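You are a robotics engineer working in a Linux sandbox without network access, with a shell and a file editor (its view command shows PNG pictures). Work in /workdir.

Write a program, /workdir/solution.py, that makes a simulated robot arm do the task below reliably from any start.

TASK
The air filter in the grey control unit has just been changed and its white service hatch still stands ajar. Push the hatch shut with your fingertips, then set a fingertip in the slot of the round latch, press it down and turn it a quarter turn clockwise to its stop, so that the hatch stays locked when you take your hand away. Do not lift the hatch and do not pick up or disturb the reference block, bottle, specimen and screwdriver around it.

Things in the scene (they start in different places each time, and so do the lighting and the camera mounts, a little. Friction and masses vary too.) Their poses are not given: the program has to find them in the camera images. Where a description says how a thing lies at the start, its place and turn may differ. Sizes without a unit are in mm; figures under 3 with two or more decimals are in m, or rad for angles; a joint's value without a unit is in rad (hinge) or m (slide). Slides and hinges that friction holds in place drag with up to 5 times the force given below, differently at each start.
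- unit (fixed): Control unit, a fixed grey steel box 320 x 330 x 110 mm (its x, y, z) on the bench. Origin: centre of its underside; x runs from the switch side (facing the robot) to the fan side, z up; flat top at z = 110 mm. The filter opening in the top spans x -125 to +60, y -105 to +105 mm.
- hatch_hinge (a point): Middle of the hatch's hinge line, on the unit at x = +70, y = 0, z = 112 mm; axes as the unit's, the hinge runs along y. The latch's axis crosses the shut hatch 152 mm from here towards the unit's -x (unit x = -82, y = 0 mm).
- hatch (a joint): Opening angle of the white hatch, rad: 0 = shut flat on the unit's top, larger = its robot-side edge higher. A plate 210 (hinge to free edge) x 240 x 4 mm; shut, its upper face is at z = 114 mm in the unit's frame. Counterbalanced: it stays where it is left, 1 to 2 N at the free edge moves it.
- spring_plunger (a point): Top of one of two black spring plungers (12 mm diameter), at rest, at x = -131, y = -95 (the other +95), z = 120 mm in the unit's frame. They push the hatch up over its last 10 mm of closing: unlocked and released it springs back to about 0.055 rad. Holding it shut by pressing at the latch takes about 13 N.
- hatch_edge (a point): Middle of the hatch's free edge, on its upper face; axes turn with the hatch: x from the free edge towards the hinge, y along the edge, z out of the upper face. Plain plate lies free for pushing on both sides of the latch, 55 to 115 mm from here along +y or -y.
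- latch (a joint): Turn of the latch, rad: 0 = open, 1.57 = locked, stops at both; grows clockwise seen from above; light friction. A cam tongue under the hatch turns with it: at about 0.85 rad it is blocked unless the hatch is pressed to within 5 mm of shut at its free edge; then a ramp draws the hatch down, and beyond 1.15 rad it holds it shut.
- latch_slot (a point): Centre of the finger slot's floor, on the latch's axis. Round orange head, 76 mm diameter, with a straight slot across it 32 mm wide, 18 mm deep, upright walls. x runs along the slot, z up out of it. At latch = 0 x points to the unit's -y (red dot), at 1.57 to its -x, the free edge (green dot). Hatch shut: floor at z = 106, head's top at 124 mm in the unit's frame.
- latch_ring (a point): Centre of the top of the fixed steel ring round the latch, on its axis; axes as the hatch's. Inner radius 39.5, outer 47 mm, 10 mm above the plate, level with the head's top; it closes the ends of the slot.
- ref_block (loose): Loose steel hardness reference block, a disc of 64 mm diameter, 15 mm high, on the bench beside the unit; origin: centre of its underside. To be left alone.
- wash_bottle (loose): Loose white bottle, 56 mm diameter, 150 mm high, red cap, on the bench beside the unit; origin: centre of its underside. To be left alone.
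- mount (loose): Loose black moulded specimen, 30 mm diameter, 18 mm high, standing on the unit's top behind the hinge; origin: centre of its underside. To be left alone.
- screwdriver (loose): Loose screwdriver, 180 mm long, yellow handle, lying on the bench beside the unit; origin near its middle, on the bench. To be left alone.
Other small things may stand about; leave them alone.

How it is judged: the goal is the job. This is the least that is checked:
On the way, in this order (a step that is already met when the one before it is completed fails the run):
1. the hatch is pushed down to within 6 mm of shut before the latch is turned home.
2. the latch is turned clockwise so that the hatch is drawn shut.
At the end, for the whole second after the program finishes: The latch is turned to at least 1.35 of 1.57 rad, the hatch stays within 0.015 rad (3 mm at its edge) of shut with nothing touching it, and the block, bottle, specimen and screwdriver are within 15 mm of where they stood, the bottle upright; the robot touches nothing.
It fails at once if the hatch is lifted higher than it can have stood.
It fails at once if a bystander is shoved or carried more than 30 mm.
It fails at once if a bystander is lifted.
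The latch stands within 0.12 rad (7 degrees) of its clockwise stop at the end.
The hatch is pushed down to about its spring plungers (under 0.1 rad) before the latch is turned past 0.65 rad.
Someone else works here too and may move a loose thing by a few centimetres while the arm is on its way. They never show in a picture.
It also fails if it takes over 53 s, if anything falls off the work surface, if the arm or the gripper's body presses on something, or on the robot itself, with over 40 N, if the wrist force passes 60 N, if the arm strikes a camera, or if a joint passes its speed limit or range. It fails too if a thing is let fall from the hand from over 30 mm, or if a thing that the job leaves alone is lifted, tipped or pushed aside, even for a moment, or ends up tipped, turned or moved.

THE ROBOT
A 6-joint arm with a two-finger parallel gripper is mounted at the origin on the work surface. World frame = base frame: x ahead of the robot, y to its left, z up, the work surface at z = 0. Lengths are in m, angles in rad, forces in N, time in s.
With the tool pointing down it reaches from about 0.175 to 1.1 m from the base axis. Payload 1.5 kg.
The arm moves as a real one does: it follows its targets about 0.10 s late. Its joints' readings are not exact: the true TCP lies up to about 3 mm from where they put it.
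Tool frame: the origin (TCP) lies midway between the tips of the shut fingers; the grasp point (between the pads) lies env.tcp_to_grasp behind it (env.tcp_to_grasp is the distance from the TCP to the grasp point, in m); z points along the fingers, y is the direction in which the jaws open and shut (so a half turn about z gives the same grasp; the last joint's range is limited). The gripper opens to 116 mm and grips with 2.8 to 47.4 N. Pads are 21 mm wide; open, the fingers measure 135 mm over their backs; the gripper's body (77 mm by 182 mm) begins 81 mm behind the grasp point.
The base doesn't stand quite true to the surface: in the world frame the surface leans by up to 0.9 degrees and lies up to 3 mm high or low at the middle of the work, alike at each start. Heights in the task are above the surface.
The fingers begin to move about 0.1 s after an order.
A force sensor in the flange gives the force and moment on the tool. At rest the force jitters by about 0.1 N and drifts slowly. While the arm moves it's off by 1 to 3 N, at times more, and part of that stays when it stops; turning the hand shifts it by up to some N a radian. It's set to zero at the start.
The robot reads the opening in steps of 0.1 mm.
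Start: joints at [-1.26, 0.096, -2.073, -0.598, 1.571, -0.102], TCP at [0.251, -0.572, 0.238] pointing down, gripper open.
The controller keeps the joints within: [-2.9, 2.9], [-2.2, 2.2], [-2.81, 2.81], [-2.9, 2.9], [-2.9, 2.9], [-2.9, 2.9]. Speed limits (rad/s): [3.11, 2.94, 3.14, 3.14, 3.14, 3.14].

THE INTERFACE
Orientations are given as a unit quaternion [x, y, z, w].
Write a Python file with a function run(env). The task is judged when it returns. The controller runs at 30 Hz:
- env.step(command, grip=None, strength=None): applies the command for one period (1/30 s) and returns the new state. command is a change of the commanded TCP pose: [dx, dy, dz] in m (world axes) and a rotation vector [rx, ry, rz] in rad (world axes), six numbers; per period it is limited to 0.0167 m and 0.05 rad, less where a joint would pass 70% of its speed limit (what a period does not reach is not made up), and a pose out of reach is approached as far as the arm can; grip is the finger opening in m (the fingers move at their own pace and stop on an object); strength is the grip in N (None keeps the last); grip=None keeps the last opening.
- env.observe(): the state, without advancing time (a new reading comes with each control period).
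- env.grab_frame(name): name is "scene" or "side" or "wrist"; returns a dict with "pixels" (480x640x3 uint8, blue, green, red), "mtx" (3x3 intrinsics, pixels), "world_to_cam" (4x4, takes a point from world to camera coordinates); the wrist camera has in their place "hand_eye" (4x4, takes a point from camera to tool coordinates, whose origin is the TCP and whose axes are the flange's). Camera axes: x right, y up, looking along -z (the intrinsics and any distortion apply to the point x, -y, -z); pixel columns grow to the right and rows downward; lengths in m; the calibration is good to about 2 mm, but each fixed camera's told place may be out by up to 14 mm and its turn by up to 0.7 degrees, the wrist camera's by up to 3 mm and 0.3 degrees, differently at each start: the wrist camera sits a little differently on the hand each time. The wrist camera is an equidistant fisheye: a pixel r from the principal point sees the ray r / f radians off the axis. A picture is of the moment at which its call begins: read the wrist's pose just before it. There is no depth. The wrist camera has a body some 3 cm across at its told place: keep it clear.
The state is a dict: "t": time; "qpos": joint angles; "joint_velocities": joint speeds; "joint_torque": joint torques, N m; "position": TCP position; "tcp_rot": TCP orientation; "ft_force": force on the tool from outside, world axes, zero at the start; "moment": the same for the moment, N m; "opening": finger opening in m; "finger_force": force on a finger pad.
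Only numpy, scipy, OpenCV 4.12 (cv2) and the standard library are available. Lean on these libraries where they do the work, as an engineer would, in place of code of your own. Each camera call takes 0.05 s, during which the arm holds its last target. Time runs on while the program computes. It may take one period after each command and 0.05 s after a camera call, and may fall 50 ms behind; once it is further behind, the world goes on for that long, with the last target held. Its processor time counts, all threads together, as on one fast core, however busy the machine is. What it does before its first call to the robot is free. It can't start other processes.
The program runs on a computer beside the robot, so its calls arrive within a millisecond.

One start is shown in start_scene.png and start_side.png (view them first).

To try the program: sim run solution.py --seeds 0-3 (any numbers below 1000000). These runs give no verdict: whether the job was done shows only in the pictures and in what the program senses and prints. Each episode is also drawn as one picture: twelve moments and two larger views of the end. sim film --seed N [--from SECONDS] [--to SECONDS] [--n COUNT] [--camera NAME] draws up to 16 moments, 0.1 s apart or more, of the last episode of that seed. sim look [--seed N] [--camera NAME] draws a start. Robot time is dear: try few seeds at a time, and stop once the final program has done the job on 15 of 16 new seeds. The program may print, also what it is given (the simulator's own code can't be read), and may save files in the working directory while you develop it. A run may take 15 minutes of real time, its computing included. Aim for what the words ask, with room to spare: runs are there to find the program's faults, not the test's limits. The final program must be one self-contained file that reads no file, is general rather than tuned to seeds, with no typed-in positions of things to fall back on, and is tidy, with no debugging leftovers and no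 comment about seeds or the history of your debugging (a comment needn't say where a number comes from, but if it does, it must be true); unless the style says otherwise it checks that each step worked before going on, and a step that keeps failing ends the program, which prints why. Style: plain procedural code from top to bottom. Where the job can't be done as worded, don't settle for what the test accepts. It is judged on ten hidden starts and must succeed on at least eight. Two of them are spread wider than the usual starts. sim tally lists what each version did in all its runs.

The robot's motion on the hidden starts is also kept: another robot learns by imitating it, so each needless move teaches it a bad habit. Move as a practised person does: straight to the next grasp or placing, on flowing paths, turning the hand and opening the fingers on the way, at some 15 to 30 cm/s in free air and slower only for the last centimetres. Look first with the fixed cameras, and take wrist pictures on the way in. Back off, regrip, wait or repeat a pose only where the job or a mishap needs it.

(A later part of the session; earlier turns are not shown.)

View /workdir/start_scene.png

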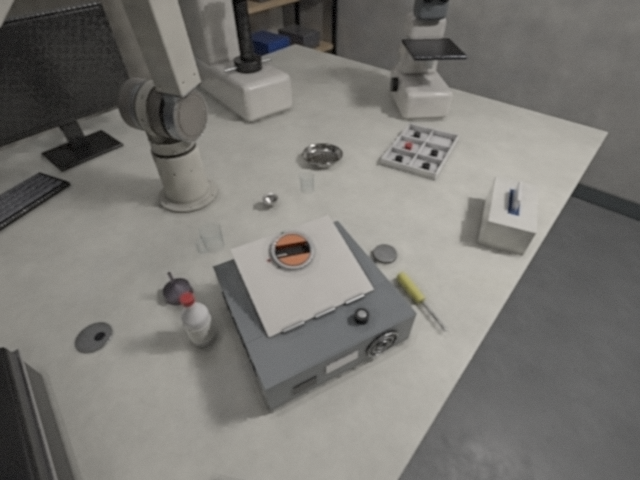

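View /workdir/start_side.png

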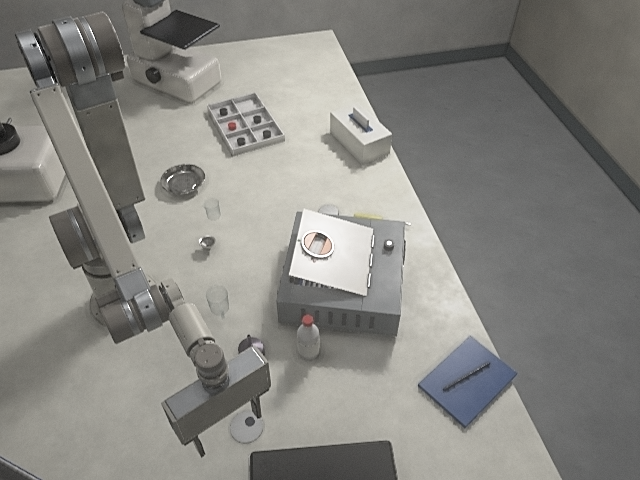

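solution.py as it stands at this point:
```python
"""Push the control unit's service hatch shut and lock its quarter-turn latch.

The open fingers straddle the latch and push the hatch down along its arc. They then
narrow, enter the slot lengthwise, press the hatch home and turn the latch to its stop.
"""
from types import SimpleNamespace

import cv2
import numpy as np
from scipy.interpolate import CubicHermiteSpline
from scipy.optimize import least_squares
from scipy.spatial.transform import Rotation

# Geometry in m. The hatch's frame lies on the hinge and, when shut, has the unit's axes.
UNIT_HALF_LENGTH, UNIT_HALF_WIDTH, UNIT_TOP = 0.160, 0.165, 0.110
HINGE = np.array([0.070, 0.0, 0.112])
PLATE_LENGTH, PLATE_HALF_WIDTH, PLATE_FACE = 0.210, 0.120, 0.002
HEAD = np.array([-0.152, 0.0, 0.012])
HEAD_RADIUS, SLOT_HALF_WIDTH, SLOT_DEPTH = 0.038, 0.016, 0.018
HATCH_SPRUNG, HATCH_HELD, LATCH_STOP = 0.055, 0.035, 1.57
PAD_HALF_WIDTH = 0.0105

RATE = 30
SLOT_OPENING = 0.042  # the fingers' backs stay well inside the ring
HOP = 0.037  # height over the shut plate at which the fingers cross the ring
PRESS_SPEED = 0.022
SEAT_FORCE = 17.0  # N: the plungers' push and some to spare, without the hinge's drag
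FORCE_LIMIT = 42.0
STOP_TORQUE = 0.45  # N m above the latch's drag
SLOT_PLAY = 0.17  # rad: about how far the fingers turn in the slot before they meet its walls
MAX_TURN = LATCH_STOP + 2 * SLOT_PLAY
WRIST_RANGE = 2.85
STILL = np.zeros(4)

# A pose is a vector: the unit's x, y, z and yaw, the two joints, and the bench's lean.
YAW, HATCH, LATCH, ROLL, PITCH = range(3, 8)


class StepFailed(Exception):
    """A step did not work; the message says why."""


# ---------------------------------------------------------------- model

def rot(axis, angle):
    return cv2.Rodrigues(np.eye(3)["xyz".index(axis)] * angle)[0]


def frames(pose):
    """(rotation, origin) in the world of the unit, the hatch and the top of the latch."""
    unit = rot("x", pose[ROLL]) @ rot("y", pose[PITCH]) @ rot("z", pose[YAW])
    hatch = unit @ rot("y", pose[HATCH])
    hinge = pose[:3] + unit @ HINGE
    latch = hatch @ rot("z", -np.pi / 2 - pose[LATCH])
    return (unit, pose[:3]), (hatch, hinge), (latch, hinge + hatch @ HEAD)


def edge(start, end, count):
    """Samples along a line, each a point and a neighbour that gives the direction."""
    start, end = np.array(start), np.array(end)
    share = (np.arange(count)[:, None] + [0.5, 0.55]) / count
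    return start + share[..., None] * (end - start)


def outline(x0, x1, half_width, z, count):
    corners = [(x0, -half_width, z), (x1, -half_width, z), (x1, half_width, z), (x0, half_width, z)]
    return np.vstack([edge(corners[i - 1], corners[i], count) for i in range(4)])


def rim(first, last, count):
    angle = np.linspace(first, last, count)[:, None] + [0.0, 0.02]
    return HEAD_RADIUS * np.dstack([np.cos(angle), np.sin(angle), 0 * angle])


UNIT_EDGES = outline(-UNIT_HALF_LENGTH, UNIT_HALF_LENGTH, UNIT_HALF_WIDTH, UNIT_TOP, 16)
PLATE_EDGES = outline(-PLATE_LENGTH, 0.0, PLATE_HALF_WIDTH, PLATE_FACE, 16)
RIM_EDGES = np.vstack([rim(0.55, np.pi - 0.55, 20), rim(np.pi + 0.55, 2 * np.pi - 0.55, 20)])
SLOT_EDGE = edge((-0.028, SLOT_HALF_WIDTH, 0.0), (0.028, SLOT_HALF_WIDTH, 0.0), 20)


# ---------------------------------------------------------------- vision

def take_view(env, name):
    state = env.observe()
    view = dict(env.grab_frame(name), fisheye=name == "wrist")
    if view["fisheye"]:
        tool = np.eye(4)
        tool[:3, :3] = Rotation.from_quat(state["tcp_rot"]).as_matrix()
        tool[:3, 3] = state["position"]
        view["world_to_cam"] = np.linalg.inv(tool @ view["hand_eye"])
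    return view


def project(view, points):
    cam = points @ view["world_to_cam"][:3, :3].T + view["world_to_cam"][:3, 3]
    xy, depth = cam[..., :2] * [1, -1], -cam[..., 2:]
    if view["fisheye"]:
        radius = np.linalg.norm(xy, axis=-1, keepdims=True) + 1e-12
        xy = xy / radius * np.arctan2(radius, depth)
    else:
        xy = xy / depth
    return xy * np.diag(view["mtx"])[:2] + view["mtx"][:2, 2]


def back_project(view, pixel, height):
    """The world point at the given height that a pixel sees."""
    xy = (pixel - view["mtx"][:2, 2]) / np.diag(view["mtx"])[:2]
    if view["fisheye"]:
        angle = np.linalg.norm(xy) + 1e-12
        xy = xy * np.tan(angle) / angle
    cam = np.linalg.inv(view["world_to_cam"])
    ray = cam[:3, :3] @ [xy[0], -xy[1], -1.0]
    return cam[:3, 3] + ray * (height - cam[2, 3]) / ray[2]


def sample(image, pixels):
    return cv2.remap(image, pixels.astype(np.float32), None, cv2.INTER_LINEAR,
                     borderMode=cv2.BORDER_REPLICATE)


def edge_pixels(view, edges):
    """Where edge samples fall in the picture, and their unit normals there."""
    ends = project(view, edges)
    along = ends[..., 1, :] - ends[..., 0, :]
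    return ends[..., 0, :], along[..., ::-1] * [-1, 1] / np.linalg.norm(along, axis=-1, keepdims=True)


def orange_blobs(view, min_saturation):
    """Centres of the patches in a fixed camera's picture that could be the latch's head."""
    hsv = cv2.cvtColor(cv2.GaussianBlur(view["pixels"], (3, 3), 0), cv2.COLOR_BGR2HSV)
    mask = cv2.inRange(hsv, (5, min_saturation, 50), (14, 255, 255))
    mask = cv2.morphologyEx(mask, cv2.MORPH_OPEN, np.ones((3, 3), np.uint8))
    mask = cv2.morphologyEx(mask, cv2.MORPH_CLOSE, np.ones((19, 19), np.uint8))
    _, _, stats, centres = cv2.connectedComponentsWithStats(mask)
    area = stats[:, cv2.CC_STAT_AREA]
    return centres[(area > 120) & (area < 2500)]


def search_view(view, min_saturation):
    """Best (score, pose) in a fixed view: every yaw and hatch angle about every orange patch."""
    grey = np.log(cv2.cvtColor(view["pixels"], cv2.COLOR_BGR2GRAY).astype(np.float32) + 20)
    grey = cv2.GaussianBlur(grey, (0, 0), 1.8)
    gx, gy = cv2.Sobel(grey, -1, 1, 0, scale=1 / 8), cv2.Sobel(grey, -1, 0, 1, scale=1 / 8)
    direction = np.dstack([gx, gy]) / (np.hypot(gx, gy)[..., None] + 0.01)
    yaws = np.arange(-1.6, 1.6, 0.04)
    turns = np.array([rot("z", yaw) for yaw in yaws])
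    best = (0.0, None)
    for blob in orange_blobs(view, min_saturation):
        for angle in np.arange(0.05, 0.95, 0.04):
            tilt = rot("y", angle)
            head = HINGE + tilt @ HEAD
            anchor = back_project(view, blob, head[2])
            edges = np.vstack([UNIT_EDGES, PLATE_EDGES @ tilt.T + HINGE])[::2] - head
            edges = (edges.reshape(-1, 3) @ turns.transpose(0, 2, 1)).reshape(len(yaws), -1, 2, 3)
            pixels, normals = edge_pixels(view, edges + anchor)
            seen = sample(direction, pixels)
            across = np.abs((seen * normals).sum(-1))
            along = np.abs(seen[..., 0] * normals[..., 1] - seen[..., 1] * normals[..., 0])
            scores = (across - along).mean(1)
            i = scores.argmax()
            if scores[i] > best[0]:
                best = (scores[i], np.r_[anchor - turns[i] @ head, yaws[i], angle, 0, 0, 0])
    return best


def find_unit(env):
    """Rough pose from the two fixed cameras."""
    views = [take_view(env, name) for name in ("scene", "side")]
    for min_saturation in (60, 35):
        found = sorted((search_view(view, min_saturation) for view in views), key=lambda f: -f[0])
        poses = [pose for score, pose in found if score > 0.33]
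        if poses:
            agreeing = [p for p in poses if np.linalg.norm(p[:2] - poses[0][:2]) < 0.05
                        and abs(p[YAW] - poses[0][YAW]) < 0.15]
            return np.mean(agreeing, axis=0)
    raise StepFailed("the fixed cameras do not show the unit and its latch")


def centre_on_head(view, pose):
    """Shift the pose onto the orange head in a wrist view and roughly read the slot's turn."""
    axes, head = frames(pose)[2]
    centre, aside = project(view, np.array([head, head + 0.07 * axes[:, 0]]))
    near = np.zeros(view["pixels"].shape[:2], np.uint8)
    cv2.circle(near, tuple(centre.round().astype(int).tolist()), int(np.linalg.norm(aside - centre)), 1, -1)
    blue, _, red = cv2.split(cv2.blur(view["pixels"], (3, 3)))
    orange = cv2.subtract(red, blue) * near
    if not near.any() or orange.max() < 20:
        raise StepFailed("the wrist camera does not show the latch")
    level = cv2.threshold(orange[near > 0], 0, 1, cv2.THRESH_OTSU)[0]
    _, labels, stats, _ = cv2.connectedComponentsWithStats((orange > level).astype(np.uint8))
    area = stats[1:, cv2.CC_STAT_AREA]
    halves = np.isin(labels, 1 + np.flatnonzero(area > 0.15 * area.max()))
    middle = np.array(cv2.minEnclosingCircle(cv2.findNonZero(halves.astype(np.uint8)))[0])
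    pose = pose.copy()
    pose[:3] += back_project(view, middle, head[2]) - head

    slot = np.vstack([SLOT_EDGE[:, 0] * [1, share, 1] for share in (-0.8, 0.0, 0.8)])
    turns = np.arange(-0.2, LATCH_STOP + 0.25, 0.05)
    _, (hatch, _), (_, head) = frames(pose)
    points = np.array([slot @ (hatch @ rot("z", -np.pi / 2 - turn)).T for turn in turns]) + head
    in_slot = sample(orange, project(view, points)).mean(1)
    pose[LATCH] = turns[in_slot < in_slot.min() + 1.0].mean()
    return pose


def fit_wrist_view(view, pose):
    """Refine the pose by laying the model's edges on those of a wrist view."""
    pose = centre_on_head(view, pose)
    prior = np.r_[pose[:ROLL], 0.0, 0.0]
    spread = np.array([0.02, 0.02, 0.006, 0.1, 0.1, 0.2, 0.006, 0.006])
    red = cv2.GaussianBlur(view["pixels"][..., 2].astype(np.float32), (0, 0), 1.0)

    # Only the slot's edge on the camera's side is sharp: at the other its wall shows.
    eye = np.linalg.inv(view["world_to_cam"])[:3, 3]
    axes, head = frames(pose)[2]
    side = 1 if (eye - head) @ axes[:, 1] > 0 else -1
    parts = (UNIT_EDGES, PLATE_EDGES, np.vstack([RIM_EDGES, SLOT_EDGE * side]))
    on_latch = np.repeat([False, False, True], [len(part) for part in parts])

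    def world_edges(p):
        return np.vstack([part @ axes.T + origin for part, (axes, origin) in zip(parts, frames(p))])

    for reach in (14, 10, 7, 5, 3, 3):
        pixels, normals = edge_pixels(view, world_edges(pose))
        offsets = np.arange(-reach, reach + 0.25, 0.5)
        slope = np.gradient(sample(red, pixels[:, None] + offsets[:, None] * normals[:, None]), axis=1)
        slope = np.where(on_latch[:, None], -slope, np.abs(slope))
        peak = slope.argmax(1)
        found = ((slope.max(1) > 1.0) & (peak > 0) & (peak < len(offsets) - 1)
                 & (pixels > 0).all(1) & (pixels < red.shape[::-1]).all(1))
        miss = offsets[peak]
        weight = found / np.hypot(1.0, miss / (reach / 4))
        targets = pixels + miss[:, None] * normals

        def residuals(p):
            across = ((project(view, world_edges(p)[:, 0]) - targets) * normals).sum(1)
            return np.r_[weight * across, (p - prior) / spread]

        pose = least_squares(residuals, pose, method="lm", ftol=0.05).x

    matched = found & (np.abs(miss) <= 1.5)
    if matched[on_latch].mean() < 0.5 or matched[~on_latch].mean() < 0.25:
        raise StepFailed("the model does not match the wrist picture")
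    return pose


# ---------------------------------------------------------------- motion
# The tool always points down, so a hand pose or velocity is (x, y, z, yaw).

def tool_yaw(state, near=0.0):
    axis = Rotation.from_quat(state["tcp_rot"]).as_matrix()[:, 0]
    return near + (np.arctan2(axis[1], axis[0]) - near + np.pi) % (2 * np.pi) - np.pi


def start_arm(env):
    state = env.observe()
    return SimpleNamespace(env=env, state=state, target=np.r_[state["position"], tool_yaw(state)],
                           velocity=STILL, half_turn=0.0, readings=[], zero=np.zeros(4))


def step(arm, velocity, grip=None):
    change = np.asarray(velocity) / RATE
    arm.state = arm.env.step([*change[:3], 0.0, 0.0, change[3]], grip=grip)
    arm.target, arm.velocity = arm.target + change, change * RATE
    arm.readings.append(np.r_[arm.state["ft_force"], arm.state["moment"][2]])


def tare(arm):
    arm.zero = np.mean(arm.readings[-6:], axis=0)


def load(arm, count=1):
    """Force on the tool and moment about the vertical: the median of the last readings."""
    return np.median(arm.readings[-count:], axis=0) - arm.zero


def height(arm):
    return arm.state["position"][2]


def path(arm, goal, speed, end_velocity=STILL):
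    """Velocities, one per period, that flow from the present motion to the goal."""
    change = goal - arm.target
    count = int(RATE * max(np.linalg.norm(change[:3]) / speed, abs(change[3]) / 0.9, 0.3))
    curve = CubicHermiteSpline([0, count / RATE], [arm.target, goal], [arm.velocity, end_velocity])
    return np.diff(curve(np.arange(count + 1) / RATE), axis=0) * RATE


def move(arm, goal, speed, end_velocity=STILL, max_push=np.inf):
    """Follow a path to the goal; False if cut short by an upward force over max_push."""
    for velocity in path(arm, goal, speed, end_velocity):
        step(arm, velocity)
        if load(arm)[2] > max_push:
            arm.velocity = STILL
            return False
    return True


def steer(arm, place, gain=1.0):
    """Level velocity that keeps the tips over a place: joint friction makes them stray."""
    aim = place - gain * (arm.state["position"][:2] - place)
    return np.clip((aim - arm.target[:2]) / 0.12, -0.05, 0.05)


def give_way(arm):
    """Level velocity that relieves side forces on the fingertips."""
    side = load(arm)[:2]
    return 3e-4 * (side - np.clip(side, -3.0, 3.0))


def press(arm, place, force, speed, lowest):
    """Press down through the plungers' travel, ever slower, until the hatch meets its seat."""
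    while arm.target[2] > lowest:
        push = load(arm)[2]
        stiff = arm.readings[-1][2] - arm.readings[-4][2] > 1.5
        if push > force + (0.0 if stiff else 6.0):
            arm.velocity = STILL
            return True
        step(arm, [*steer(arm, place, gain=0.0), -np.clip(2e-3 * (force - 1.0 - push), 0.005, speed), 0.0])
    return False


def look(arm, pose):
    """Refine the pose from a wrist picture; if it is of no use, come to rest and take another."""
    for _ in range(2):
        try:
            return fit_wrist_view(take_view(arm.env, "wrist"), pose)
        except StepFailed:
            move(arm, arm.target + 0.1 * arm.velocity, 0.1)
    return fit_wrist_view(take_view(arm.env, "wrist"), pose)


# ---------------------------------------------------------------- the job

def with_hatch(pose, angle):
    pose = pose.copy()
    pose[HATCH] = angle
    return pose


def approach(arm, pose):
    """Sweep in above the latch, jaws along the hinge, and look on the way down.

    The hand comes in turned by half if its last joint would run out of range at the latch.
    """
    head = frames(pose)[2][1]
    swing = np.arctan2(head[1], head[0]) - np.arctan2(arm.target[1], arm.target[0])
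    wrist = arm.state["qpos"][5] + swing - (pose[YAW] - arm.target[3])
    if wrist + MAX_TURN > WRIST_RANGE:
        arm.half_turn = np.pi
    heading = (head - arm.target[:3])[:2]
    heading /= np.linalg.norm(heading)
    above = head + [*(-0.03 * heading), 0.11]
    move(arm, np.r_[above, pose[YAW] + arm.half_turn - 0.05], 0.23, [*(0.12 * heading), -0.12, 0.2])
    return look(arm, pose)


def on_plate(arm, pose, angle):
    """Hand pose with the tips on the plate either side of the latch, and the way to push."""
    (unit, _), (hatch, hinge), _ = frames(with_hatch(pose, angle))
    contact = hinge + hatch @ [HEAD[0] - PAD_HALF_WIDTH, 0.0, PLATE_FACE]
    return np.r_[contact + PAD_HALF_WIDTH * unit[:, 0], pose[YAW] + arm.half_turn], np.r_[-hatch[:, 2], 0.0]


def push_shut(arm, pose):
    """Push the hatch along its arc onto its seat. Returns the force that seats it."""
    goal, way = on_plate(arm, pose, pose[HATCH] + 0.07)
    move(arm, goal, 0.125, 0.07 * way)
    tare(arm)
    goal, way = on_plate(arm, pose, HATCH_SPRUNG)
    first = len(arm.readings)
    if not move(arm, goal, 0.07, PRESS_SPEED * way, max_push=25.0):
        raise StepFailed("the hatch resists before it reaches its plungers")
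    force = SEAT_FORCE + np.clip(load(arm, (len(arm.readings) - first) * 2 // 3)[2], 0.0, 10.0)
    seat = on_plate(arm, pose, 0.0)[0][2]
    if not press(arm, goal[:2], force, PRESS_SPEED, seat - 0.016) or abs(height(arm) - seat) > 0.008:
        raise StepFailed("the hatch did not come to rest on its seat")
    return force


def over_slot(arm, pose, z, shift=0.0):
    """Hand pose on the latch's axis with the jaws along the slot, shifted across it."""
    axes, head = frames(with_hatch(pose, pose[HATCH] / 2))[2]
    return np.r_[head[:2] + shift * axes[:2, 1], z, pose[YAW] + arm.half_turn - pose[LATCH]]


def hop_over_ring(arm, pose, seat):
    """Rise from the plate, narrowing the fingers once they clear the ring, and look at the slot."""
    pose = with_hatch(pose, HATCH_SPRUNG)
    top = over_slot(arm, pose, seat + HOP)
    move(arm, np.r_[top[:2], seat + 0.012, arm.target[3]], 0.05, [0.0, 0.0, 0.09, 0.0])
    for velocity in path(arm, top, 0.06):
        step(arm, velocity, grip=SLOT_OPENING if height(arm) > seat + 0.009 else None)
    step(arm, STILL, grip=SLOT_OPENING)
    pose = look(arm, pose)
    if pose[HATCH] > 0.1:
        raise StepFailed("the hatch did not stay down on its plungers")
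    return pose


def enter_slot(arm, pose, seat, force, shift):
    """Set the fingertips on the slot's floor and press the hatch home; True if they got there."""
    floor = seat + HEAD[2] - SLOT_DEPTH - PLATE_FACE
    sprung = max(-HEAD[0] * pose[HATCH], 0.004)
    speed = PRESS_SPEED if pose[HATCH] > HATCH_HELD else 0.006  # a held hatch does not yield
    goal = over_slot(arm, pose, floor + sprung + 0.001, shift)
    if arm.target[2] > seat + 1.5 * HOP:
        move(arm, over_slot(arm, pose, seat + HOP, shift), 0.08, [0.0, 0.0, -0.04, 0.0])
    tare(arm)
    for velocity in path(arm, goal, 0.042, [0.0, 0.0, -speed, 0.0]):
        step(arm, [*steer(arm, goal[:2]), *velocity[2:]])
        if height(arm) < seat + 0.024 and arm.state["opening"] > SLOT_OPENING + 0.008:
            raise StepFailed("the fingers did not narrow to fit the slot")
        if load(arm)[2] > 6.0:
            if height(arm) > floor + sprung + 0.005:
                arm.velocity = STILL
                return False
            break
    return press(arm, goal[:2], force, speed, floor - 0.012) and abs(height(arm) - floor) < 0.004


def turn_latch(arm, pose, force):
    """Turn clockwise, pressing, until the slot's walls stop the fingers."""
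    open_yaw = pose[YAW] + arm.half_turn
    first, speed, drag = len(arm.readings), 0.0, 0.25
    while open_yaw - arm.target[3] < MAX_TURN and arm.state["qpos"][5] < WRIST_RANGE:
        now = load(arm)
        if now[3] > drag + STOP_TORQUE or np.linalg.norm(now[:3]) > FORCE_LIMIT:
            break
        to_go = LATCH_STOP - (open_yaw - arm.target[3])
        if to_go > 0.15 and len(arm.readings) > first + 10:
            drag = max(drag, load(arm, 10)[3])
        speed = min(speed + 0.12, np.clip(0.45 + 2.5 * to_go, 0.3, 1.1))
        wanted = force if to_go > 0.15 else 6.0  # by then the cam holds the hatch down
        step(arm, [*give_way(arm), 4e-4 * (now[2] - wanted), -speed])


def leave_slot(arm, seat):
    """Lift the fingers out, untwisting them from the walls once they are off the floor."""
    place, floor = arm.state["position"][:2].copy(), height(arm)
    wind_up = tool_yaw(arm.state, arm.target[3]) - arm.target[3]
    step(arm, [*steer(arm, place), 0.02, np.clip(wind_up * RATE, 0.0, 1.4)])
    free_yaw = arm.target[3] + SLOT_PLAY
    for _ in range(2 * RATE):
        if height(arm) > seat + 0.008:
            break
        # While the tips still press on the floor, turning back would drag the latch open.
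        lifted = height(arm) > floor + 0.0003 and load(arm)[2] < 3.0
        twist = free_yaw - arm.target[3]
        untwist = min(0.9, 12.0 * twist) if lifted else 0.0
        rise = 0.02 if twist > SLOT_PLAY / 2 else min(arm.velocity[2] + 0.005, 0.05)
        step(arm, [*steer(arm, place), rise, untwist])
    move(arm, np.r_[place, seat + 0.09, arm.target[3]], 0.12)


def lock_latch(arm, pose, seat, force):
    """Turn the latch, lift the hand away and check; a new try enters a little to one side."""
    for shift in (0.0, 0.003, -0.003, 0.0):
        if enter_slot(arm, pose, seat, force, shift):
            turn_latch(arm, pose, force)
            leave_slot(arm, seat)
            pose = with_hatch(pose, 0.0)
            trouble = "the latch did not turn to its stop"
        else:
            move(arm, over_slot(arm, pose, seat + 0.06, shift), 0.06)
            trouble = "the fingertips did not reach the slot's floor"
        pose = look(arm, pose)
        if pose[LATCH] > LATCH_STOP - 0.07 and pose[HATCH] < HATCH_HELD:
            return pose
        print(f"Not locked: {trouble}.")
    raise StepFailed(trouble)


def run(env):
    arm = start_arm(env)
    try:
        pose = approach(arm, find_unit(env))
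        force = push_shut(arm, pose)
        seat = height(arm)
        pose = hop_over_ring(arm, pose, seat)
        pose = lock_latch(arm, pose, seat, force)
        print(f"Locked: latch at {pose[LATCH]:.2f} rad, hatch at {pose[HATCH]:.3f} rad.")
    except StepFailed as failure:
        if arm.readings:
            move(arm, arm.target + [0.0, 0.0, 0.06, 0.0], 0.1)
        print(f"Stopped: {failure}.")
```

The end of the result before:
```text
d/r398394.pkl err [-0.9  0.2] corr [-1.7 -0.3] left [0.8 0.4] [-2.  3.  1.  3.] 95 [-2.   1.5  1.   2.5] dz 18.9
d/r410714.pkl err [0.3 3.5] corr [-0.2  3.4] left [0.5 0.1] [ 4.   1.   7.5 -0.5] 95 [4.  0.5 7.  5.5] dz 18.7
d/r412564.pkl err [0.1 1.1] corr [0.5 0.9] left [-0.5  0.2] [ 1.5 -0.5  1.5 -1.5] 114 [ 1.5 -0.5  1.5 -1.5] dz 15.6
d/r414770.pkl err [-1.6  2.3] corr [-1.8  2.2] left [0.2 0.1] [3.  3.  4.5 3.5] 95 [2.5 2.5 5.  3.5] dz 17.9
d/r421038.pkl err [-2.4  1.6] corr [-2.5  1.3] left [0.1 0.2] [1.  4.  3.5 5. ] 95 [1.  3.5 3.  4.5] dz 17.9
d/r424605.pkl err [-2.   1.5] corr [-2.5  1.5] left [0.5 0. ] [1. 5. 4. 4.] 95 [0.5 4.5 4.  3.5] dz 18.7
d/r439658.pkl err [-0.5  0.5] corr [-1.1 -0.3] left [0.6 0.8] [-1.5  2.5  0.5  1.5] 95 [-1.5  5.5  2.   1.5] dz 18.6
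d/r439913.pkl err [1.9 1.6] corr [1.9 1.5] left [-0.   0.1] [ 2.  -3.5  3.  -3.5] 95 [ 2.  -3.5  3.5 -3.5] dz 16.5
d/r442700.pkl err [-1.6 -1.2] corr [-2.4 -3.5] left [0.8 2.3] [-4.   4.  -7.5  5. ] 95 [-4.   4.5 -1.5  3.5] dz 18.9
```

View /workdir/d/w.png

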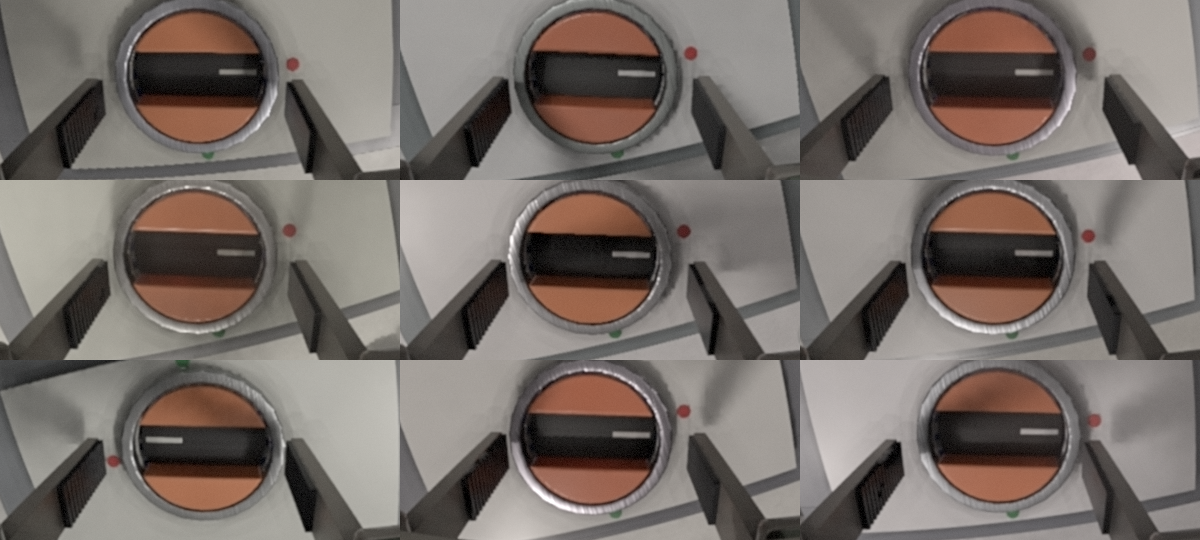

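```bash
cd /workdir; python3 - <<'E'
s=open('solution.py').read()
def rep(a,b):
    global s
    assert s.count(a)==1,a; s=s.replace(a,b)
rep('''def take_view(env, name):
''','''def take_view(env, name, shift=(0.0, 0.0)):
    """A picture with its camera's pose in the world; shift corrects the principal point."""
''')
rep('''name == "wrist")
''','''name == "wrist")
    view["mtx"] = view["mtx"] + np.outer([*shift, 0.0], [0.0, 0.0, 1.0])
''')
rep('''    return pose


# ---------------------------------------------------------------- motion''','''    return pose


def fingertip_shift(view, opening):
    """Pixels by which the tips, dark on the white plate, lie off their calibrated place."""
    hand = dict(view, world_to_cam=np.linalg.inv(view["hand_eye"]))
    red = cv2.GaussianBlur(view["pixels"][..., 2].astype(np.float32), (0, 0), 1.0)
    offsets = np.arange(-10.0, 10.25, 0.5)

    def to_edge(pixels, outward):
        profile = sample(red, pixels[:, None] + np.outer(offsets, outward)).mean(0)
        return offsets[np.gradient(profile).argmax()] * np.array(outward)

    shifts = []
    for side in (-1, 1):
        y = side * opening / 2
        inner = edge((-0.005, y, 0.0), (0.005, y, 0.0), 8)
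        front = edge((PAD_HALF_WIDTH, y + side * 0.003, 0.0), (PAD_HALF_WIDTH, y + side * 0.006, 0.0), 4)
        sideways = to_edge(project(hand, inner[:, 0]), (-side, 0.0))
        shifts.append(sideways + to_edge(project(hand, front[:, 0]) + sideways, (0.0, -1.0)))
    agree = (np.abs(shifts[0] - shifts[1]) <= [5.5, 3.0]).all()
    return np.mean(shifts, axis=0) if agree else np.zeros(2)


# ---------------------------------------------------------------- motion''')
rep("readings=[], zero=np.zeros(4))","readings=[], zero=np.zeros(4),\n                           camera_shift=np.zeros(2))")
s=s.replace('take_view(arm.env, "wrist")','take_view(arm.env, "wrist", arm.camera_shift)')
rep('''        seat = height(arm)
''','''        seat = height(arm)
        arm.camera_shift = fingertip_shift(take_view(env, "wrist"), arm.state["opening"])
''')
rep("        step(arm, [*give_way(arm), 4e-4 * (now[2] - wanted), -speed])","""        excess = now[2] - wanted
        step(arm, [*give_way(arm), (6e-4 if excess > 0 else 4e-4) * excess, -speed])""")
rep("FORCE_LIMIT = 42.0","FORCE_LIMIT = 45.0")
open('solution.py','w').write(s)
E
python3 mkdbg.py '    agree = =>    print("tips",shifts)
    agree = '; sim run dbg.py --seeds 103,105,1 | grep -v drawn
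```

```text
seed 103: ran (11.98 s)
  peaks (forces smoothed over 0.04 s; joint_speed as a share of its limit): {'wrist_N': 32.74, 'joint_speed': 0.35}
  printed:
    fit [ 0.639 -0.112  0.003  0.037  0.227  0.297  0.003 -0.011] [ 561.8 -115.2  160.2] 0.98 0.77
    tips [array([3. , 2.5]), array([4.5, 3.5])]
    fit [ 0.642 -0.109  0.003  0.035  0.052  0.299  0.011 -0.017] [ 558.4 -113.   133. ] 1.0 0.71
    fit [ 0.643 -0.111  0.003  0.034  0.007  1.57  -0.005 -0.02 ] [ 558.2 -113.4  126.1] 0.95 0.76
    Locked: latch at 1.57 rad, hatch at 0.007 rad.
      push_shut.move         t 2.5-3.8 side 3 fz 3 (med 0.2) mz 0.04 (med -0.01) q6 -0.35 z 129.2
      push_shut.press        t 3.8-4.6 side 14 fz 17 (med 8.7) mz 0.86 (med 0.44) q6 -0.36 z 115.5
      hop_over_ring.move     t 4.7-4.9 side 16 fz 21 (med 19.9) mz 1.00 (med 0.98) q6 -0.36 z 117.9
      hop_over_ring          t 5.0-5.3 side 5 fz 4 (med -0.2) mz 0.01 (med -0.01) q6 -0.09 z 146.6
      enter_slot             t 5.4-6.2 side 1 fz 2 (med 0.1) mz 0.02 (med -0.01) q6 -0.05 z 118.4
      enter_slot.press       t 6.3-7.1 side 9 fz 18 (med 9.2) mz 0.19 (med -0.01) q6 -0.05 z 107.3
      turn_latch             t 7.2-9.3 side 18 fz 29 (med 17.0) mz 0.93 (med 0.20) q6 1.43 z 107.9
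      leave_slot             t 9.3-10.0 side 14 fz 8 (med -0.4) mz 1.36 (med 0.05) q6 1.26 z 124.4
      leave_slot.move        t 10.1-10.6 side 3 fz 0 (med -0.3) mz 0.03 (med 0.01) q6 1.26 z 203.3
      entry stray 1.1 leave min fz -8.96315316766036
    tag 414770
seed 105: ran (12.85 s)
  peaks (forces smoothed over 0.04 s; joint_speed as a share of its limit): {'wrist_N': 28.29, 'joint_speed': 0.35}
  printed:
    fit [ 0.603  0.046  0.005  0.09   0.377  0.274  0.002 -0.01 ] [534.4  39.9 183.6] 0.95 0.77
    tips [array([10. ,  2.5]), array([ 7. , -0.5])]
    fit [ 0.605  0.053  0.005  0.085  0.049  0.283  0.024 -0.015] [521.6  42.8 134.9] 1.0 0.67
    fit [ 0.607  0.048  0.008  0.086 -0.013  1.567  0.001 -0.021] [522.7  40.5 127.8] 0.93 0.66
    Locked: latch at 1.57 rad, hatch at -0.013 rad.
      push_shut.move         t 3.0-4.7 side 4 fz 6 (med 0.6) mz 0.05 (med -0.06) q6 -0.14 z 130.6
      push_shut.press        t 4.7-5.5 side 14 fz 19 (med 7.7) mz 0.87 (med 0.38) q6 -0.14 z 116.1
      hop_over_ring.move     t 5.6-5.9 side 17 fz 22 (med 21.8) mz 1.02 (med 1.00) q6 -0.14 z 118.8
      hop_over_ring          t 5.9-6.3 side 5 fz 5 (med -0.1) mz 0.06 (med 0.02) q6 0.10 z 147.4
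      enter_slot             t 6.4-7.2 side 2 fz 1 (med 0.6) mz 0.03 (med -0.00) q6 0.16 z 118.9
      enter_slot.press       t 7.3-8.0 side 10 fz 19 (med 8.9) mz 0.09 (med -0.01) q6 0.16 z 107.8
      turn_latch             t 8.1-10.2 side 12 fz 26 (med 17.5) mz 1.01 (med 0.22) q6 1.65 z 108.5
      leave_slot             t 10.2-10.9 side 19 fz 12 (med -0.2) mz 1.46 (med 0.15) q6 1.48 z 125.8
      leave_slot.move        t 10.9-11.5 side 4 fz 1 (med 0.0) mz 0.16 (med 0.14) q6 1.48 z 203.6
      entry stray 1.9 leave min fz -6.821922482094029
    tag 410714
seed 1: ran (12.48 s)
  peaks (forces smoothed over 0.04 s; joint_speed as a share of its limit): {'wrist_N': 27.88, 'joint_speed': 0.35}
  printed:
    fit [ 0.566  0.026  0.004  0.607  0.294  0.17   0.004 -0.007] [505.3 -15.9 170.9] 1.0 0.73
    tips [array([-4. ,  3.5]), array([-1.5,  3.5])]
    fit [ 0.57   0.025  0.003  0.607  0.052  0.167  0.003 -0.018] [501.1 -21.3 133.6] 1.0 0.69
    fit [ 0.568  0.023  0.002  0.607  0.005  1.571 -0.005 -0.01 ] [499.9 -22.6 126.7] 0.95 0.75
    Locked: latch at 1.57 rad, hatch at 0.005 rad.
      push_shut.move         t 2.7-4.2 side 6 fz 4 (med 0.2) mz 0.11 (med 0.07) q6 -0.78 z 129.7
      push_shut.press        t 4.3-5.1 side 15 fz 19 (med 8.2) mz 0.05 (med -0.40) q6 -0.78 z 115.4
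      hop_over_ring.move     t 5.2-5.4 side 18 fz 23 (med 22.3) mz 0.10 (med -0.56) q6 -0.78 z 118.2
      hop_over_ring          t 5.5-5.8 side 5 fz 4 (med -0.6) mz 0.18 (med -0.02) q6 -0.63 z 148.0
      enter_slot             t 5.9-6.7 side 2 fz 2 (med 0.6) mz 0.03 (med 0.01) q6 -0.61 z 118.5
      enter_slot.press       t 6.8-7.5 side 11 fz 17 (med 9.1) mz 0.02 (med -0.07) q6 -0.61 z 107.3
      turn_latch             t 7.6-9.8 side 18 fz 25 (med 18.3) mz 0.81 (med 0.17) q6 1.00 z 108.4
      leave_slot             t 9.9-10.5 side 24 fz 1 (med -0.3) mz 1.25 (med -0.03) q6 0.83 z 124.3
      leave_slot.move        t 10.6-11.1 side 5 fz 2 (med 0.1) mz -0.03 (med -0.05) q6 0.83 z 202.7
      entry stray 1.6 leave min fz -19.961365987988174
    tag 442700
3 run
```

```bash
cd /workdir; python3 - <<'E'
s=open('solution.py').read()
def rep(a,b):
    global s
    assert s.count(a)==1,a; s=s.replace(a,b)
rep("shift corrects the principal point.","shift corrects the wrist camera's place.")
rep('''    view["mtx"] = view["mtx"] + np.outer([*shift, 0.0], [0.0, 0.0, 1.0])
''','')
rep('''tool[:3, 3] = state["position"]''','''tool[:3, 3] = state["position"] + tool[:3, :2] @ shift''')
rep("def fingertip_shift(view, opening):","def camera_shift(view, opening):")
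rep('"""Pixels by which the tips, dark on the white plate, lie off their calibrated place."""','"""The wrist camera\'s offset along the tool\'s x and y, from where it sees the dark fingertips."""')
rep('''        shifts.append(sideways + to_edge(project(hand, front[:, 0]) + sideways, (0.0, -1.0)))
    agree = (np.abs(shifts[0] - shifts[1]) <= [5.5, 3.0]).all()
''','''        seen = sideways + to_edge(project(hand, front[:, 0]) + sideways, (0.0, -1.0))
        tip = project(hand, [0.0, y, 0.0] + 0.001 * np.eye(3, k=-1))
        shifts.append(-0.001 * np.linalg.solve((tip[1:] - tip[0]).T, seen))
    agree = (np.abs(shifts[0] - shifts[1]) < [0.002, 0.003]).all()
''')
rep('''        arm.camera_shift = fingertip_shift(take_view(env, "wrist"), arm.state["opening"])
''','')
rep('''0.125, 0.07 * way)
''','''0.125, 0.07 * way)
    arm.camera_shift = camera_shift(take_view(arm.env, "wrist"), arm.state["opening"])
''')
rep('''    wind_up = tool_yaw(arm.state, arm.target[3]) - arm.target[3]
    step(arm, [*steer(arm, place), 0.02, np.clip(wind_up * RATE, 0.0, 1.4)])
''','''    wind_up = tool_yaw(arm.state, arm.target[3]) - arm.target[3] + 0.02
    for share in (0.7, 0.3):
        step(arm, [*steer(arm, place), 0.02, np.clip(share * wind_up * RATE, 0.0, 1.4)])
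''')
open('solution.py','w').write(s)
E
python3 mkdbg.py '    agree = =>    print("tips",(np.array(shifts)*1e3).round(1).tolist())
    agree = '; sim run dbg.py --seeds 103,105,1,4 | grep -v drawn | grep -v 'hop_\|push_shut'
```

```text
seed 103: ran (11.95 s)
  peaks (forces smoothed over 0.04 s; joint_speed as a share of its limit): {'wrist_N': 34.3, 'joint_speed': 0.35}
  printed:
    fit [ 0.639 -0.112  0.003  0.037  0.227  0.297  0.003 -0.011] [ 561.8 -115.2  160.2] 0.98 0.77
    tips [[1.4, -1.3], [2.1, -2.6]]
    fit [ 0.641 -0.11   0.002  0.036  0.051  0.297  0.005 -0.008] [ 558.4 -113.2  133.4] 1.0 0.7
    fit [ 0.641 -0.11   0.002  0.036  0.009  1.57   0.    -0.014] [ 557.3 -113.   126.4] 0.97 0.79
    Locked: latch at 1.57 rad, hatch at 0.009 rad.
      enter_slot             t 5.4-6.2 side 1 fz 2 (med 0.1) mz 0.03 (med -0.01) q6 -0.05 z 118.2
      enter_slot.press       t 6.2-7.1 side 10 fz 18 (med 9.2) mz 0.20 (med 0.00) q6 -0.05 z 107.3
      turn_latch             t 7.1-9.2 side 19 fz 30 (med 17.5) mz 0.87 (med 0.21) q6 1.43 z 107.9
      leave_slot             t 9.3-10.0 side 5 fz 8 (med -0.0) mz 1.25 (med 0.03) q6 1.24 z 124.6
      leave_slot.move        t 10.0-10.6 side 3 fz 1 (med -0.5) mz 0.04 (med 0.02) q6 1.24 z 203.3
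      entry stray 1.1 leave min fz -3.112263954766119
    tag 414770
seed 105: ran (12.85 s)
  peaks (forces smoothed over 0.04 s; joint_speed as a share of its limit): {'wrist_N': 32.08, 'joint_speed': 0.35}
  printed:
    fit [ 0.603  0.046  0.005  0.09   0.377  0.274  0.002 -0.01 ] [534.4  39.9 183.6] 0.95 0.77
    tips [[0.2, -2.3], [-0.2, -3.8]]
    fit [ 0.603  0.049  0.004  0.088  0.049  0.281  0.006 -0.009] [520.8  41.1 134.8] 1.0 0.66
    fit [ 0.602  0.048  0.004  0.089  0.001  1.566 -0.001 -0.008] [519.5  41.1 127.8] 0.95 0.72
    Locked: latch at 1.57 rad, hatch at 0.001 rad.
      enter_slot             t 6.4-7.2 side 2 fz 1 (med 0.5) mz 0.04 (med -0.00) q6 0.15 z 118.9
      enter_slot.press       t 7.2-8.0 side 10 fz 18 (med 9.0) mz 0.11 (med -0.02) q6 0.15 z 107.8
      turn_latch             t 8.0-10.1 side 15 fz 28 (med 17.6) mz 0.80 (med 0.23) q6 1.65 z 108.6
      leave_slot             t 10.2-10.9 side 10 fz 7 (med 0.3) mz 1.24 (med 0.15) q6 1.46 z 125.4
      leave_slot.move        t 10.9-11.5 side 4 fz 1 (med -0.0) mz 0.17 (med 0.14) q6 1.46 z 203.8
      entry stray 1.6 leave min fz -1.2589318934664713
    tag 410714
seed 1: ran (12.48 s)
  peaks (forces smoothed over 0.04 s; joint_speed as a share of its limit): {'wrist_N': 26.93, 'joint_speed': 0.35}
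  printed:
    fit [ 0.566  0.026  0.004  0.607  0.294  0.17   0.004 -0.007] [505.3 -15.9 170.9] 1.0 0.73
    tips [[2.1, 2.6], [2.0, 0.7]]
    fit [ 0.569  0.026  0.003  0.607  0.051  0.169  0.005 -0.01 ] [501.3 -21.2 134.3] 1.0 0.71
    fit [ 0.569  0.025  0.004  0.606  0.005  1.569  0.003 -0.013] [499.9 -22.  127.3] 0.95 0.76
    Locked: latch at 1.57 rad, hatch at 0.005 rad.
      enter_slot             t 5.9-6.7 side 2 fz 2 (med 0.9) mz 0.03 (med 0.01) q6 -0.61 z 118.4
      enter_slot.press       t 6.7-7.5 side 11 fz 18 (med 9.3) mz 0.03 (med -0.08) q6 -0.61 z 107.3
      turn_latch             t 7.5-9.8 side 19 fz 23 (med 18.0) mz 0.84 (med 0.16) q6 1.00 z 108.4
      leave_slot             t 9.8-10.5 side 14 fz 2 (med -0.2) mz 1.29 (med -0.04) q6 0.82 z 124.9
      leave_slot.move        t 10.6-11.1 side 5 fz 2 (med 0.3) mz -0.04 (med -0.06) q6 0.81 z 202.8
      entry stray 1.5 leave min fz -7.415265518903103
    tag 442700
seed 4: ran (13.18 s)
  peaks (forces smoothed over 0.04 s; joint_speed as a share of its limit): {'wrist_N': 29.84, 'joint_speed': 0.35}
  printed:
    fit [ 0.666 -0.     0.002 -0.333  0.481  0.234  0.007 -0.01 ] [607.6  17.7 194.2] 0.97 0.76
    tips [[-0.3, -0.9], [-0.8, -0.8]]
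    fit [ 0.666  0.001  0.001 -0.333  0.05   0.23   0.008 -0.01 ] [587.7  25.9 132.2] 0.98 0.68
    fit [ 0.667  0.     0.002 -0.333  0.002  1.572  0.004 -0.014] [587.6  26.5 125.1] 0.93 0.73
    Locked: latch at 1.57 rad, hatch at 0.002 rad.
      enter_slot             t 6.6-7.4 side 1 fz 1 (med 0.5) mz 0.01 (med -0.01) q6 0.50 z 119.4
      enter_slot.press       t 7.4-8.2 side 12 fz 19 (med 8.0) mz 0.24 (med 0.01) q6 0.50 z 108.3
      turn_latch             t 8.2-10.4 side 15 fz 27 (med 15.1) mz 0.81 (med 0.23) q6 2.05 z 109.2
      leave_slot             t 10.5-11.2 side 6 fz 7 (med 0.3) mz 1.23 (med -0.01) q6 1.86 z 126.2
      leave_slot.move        t 11.3-11.8 side 4 fz 1 (med -0.4) mz -0.01 (med -0.03) q6 1.86 z 204.8
      entry stray 1.3 leave min fz -1.7430988722979939
    tag 412564
4 run
```

```bash
cd /workdir; sim run solution.py --seeds 2000-2007 | grep -v 'printed\|drawn'; sim run solution.py --seeds 2008-2015 | grep -v 'printed\|drawn'; sim tally | tail -4; ls -t pics | head -16; awk 'length>110' solution.py
```

```text
seed 2000: ran (12.42 s, 0.08 s of it while the program computed)
  peaks (forces smoothed over 0.04 s; joint_speed as a share of its limit): {'wrist_N': 35.22, 'joint_speed': 0.35}
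    Locked: latch at 1.58 rad, hatch at 0.004 rad.
seed 2001: ran (13.1 s)
  peaks (forces smoothed over 0.04 s; joint_speed as a share of its limit): {'wrist_N': 35.17, 'joint_speed': 0.35}
    Locked: latch at 1.57 rad, hatch at 0.004 rad.
seed 2002: ran (13.5 s)
  peaks (forces smoothed over 0.04 s; joint_speed as a share of its limit): {'wrist_N': 31.53, 'joint_speed': 0.37}
    Locked: latch at 1.58 rad, hatch at -0.001 rad.
seed 2003: ran (12.97 s)
  peaks (forces smoothed over 0.04 s; joint_speed as a share of its limit): {'wrist_N': 30.74, 'joint_speed': 0.35}
    Locked: latch at 1.58 rad, hatch at -0.000 rad.
seed 2004: ran (12.1 s)
  peaks (forces smoothed over 0.04 s; joint_speed as a share of its limit): {'wrist_N': 25.97, 'joint_speed': 0.35}
    Locked: latch at 1.57 rad, hatch at -0.001 rad.
seed 2005: ran (12.47 s)
  peaks (forces smoothed over 0.04 s; joint_speed as a share of its limit): {'wrist_N': 27.38, 'joint_speed': 0.35}
    Locked: latch at 1.58 rad, hatch at -0.000 rad.
seed 2006: ran (13.13 s)
  peaks (forces smoothed over 0.04 s; joint_speed as a share of its limit): {'wrist_N': 32.23, 'joint_speed': 0.35}
    Locked: latch at 1.58 rad, hatch at 0.007 rad.
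seed 2007: ran (12.27 s)
  peaks (forces smoothed over 0.04 s; joint_speed as a share of its limit): {'wrist_N': 28.46, 'joint_speed': 0.35}
    Locked: latch at 1.57 rad, hatch at 0.008 rad.
8 run
seed 2008: ran (12.41 s, 0.07 s of it while the program computed)
  peaks (forces smoothed over 0.04 s; joint_speed as a share of its limit): {'wrist_N': 32.88, 'joint_speed': 0.35}
    Locked: latch at 1.58 rad, hatch at -0.002 rad.
seed 2009: ran (13.0 s)
  peaks (forces smoothed over 0.04 s; joint_speed as a share of its limit): {'wrist_N': 31.8, 'joint_speed': 0.35}
    Locked: latch at 1.56 rad, hatch at 0.006 rad.
seed 2010: ran (12.8 s)
  peaks (forces smoothed over 0.04 s; joint_speed as a share of its limit): {'wrist_N': 30.11, 'joint_speed': 0.35}
    Locked: latch at 1.58 rad, hatch at 0.005 rad.
seed 2011: ran (11.93 s)
  peaks (forces smoothed over 0.04 s; joint_speed as a share of its limit): {'wrist_N': 31.89, 'joint_speed': 0.35}
    Locked: latch at 1.58 rad, hatch at 0.001 rad.
seed 2012: ran (12.77 s)
  peaks (forces smoothed over 0.04 s; joint_speed as a share of its limit): {'wrist_N': 35.62, 'joint_speed': 0.35}
    Locked: latch at 1.57 rad, hatch at 0.002 rad.
seed 2013: ran (11.93 s)
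  peaks (forces smoothed over 0.04 s; joint_speed as a share of its limit): {'wrist_N': 28.03, 'joint_speed': 0.35}
    Locked: latch at 1.58 rad, hatch at -0.002 rad.
seed 2014: ran (13.07 s)
  peaks (forces smoothed over 0.04 s; joint_speed as a share of its limit): {'wrist_N': 28.98, 'joint_speed': 0.35}
    Locked: latch at 1.57 rad, hatch at -0.003 rad.
seed 2015: ran (12.62 s, 0.05 s of it while the program computed)
  peaks (forces smoothed over 0.04 s; joint_speed as a share of its limit): {'wrist_N': 30.23, 'joint_speed': 0.35}
    Locked: latch at 1.58 rad, hatch at 0.004 rad.
8 run
version 12, dbg.py: 2 runs, on seeds 103,105; peak wrist force 42 N, highest fall 0 mm, largest shift of a thing to be left alone 0 mm
version 13, dbg.py: 3 runs, on seeds 1,103,105; peak wrist force 33 N, highest fall 0 mm, largest shift of a thing to be left alone 0 mm
version 14, dbg.py: 4 runs, on seeds 1,4,103,105; peak wrist force 34 N, highest fall 0 mm, largest shift of a thing to be left alone 0 mm
version 15, solution.py as it stands: 16 runs, on seeds 2000-2015; peak wrist force 36 N, highest fall 0 mm, largest shift of a thing to be left alone 0 mm
film_63_2015.png
film_63_2014.png
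film_63_2013.png
film_63_2012.png
film_63_2011.png
film_63_2010.png
film_63_2009.png
film_63_2008.png
film_55_2007.png
film_55_2006.png
film_55_2005.png
film_55_2004.png
film_55_2003.png
film_55_2002.png
film_55_2001.png
film_55_2000.png
```

```bash
cd /workdir; python3 - <<'E'
import cv2,glob,numpy as np
fs=sorted(glob.glob('pics/film_*_20??.png'),key=lambda f:f[-8:])
ims=[cv2.resize(cv2.imread(f)[675:,:600],(480,360)) for f in fs]
cv2.imwrite('d/end.png',np.vstack([np.hstack(ims[i:i+4]) for i in range(0,16,4)]))
E
grep -n "print\|open(" solution.py
```

View /workdir/d/end.png

```text
498:        print(f"Not locked: {trouble}.")
510:        print(f"Locked: latch at {pose[LATCH]:.2f} rad, hatch at {pose[HATCH]:.3f} rad.")
514:        print(f"Stopped: {failure}.")
```

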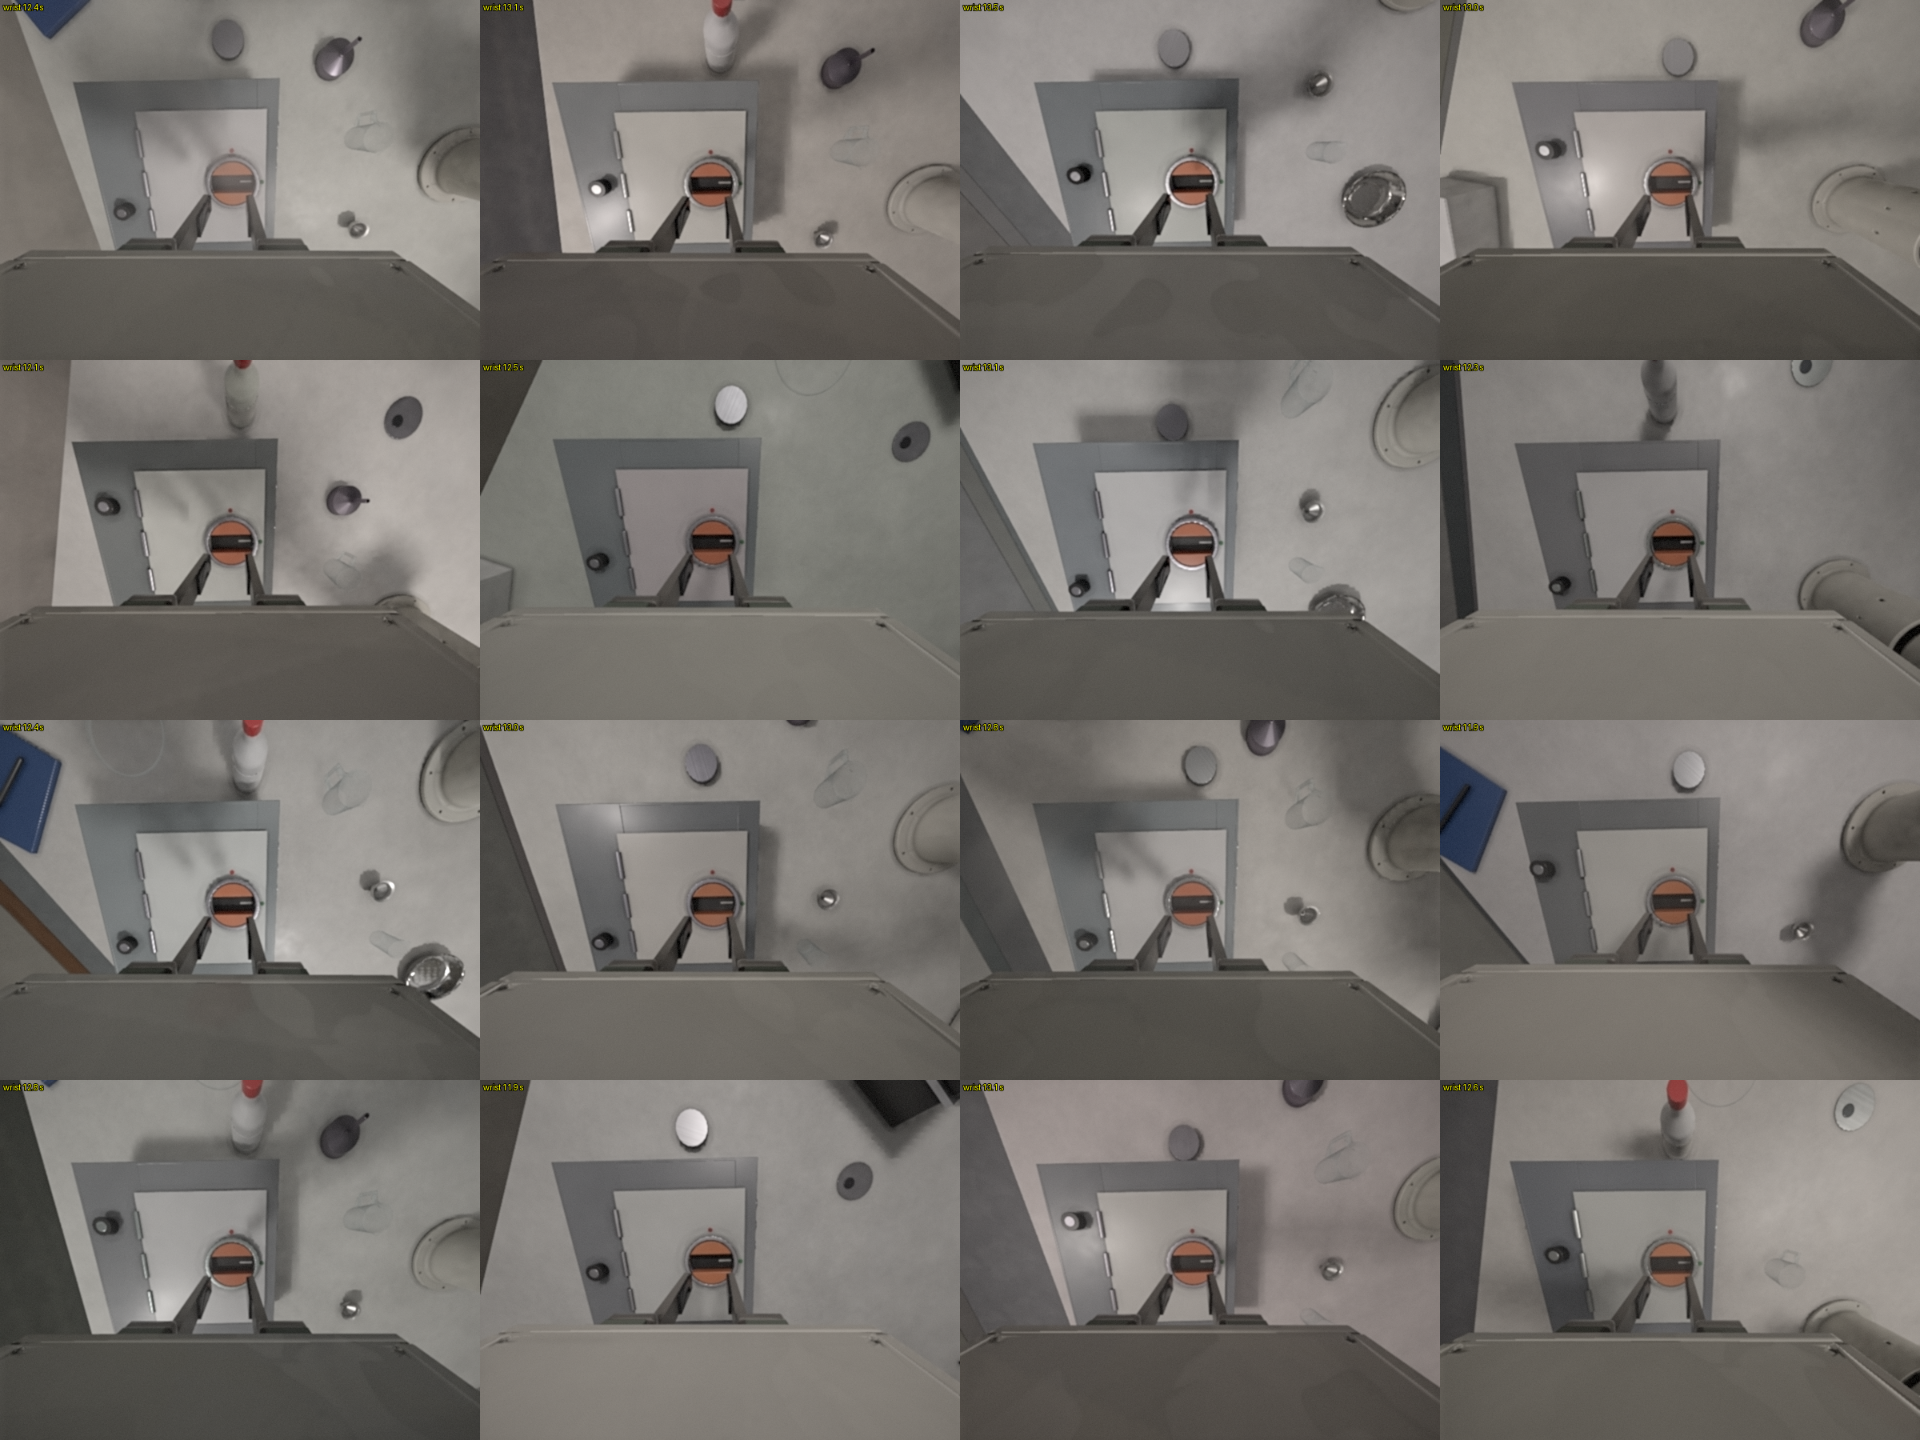

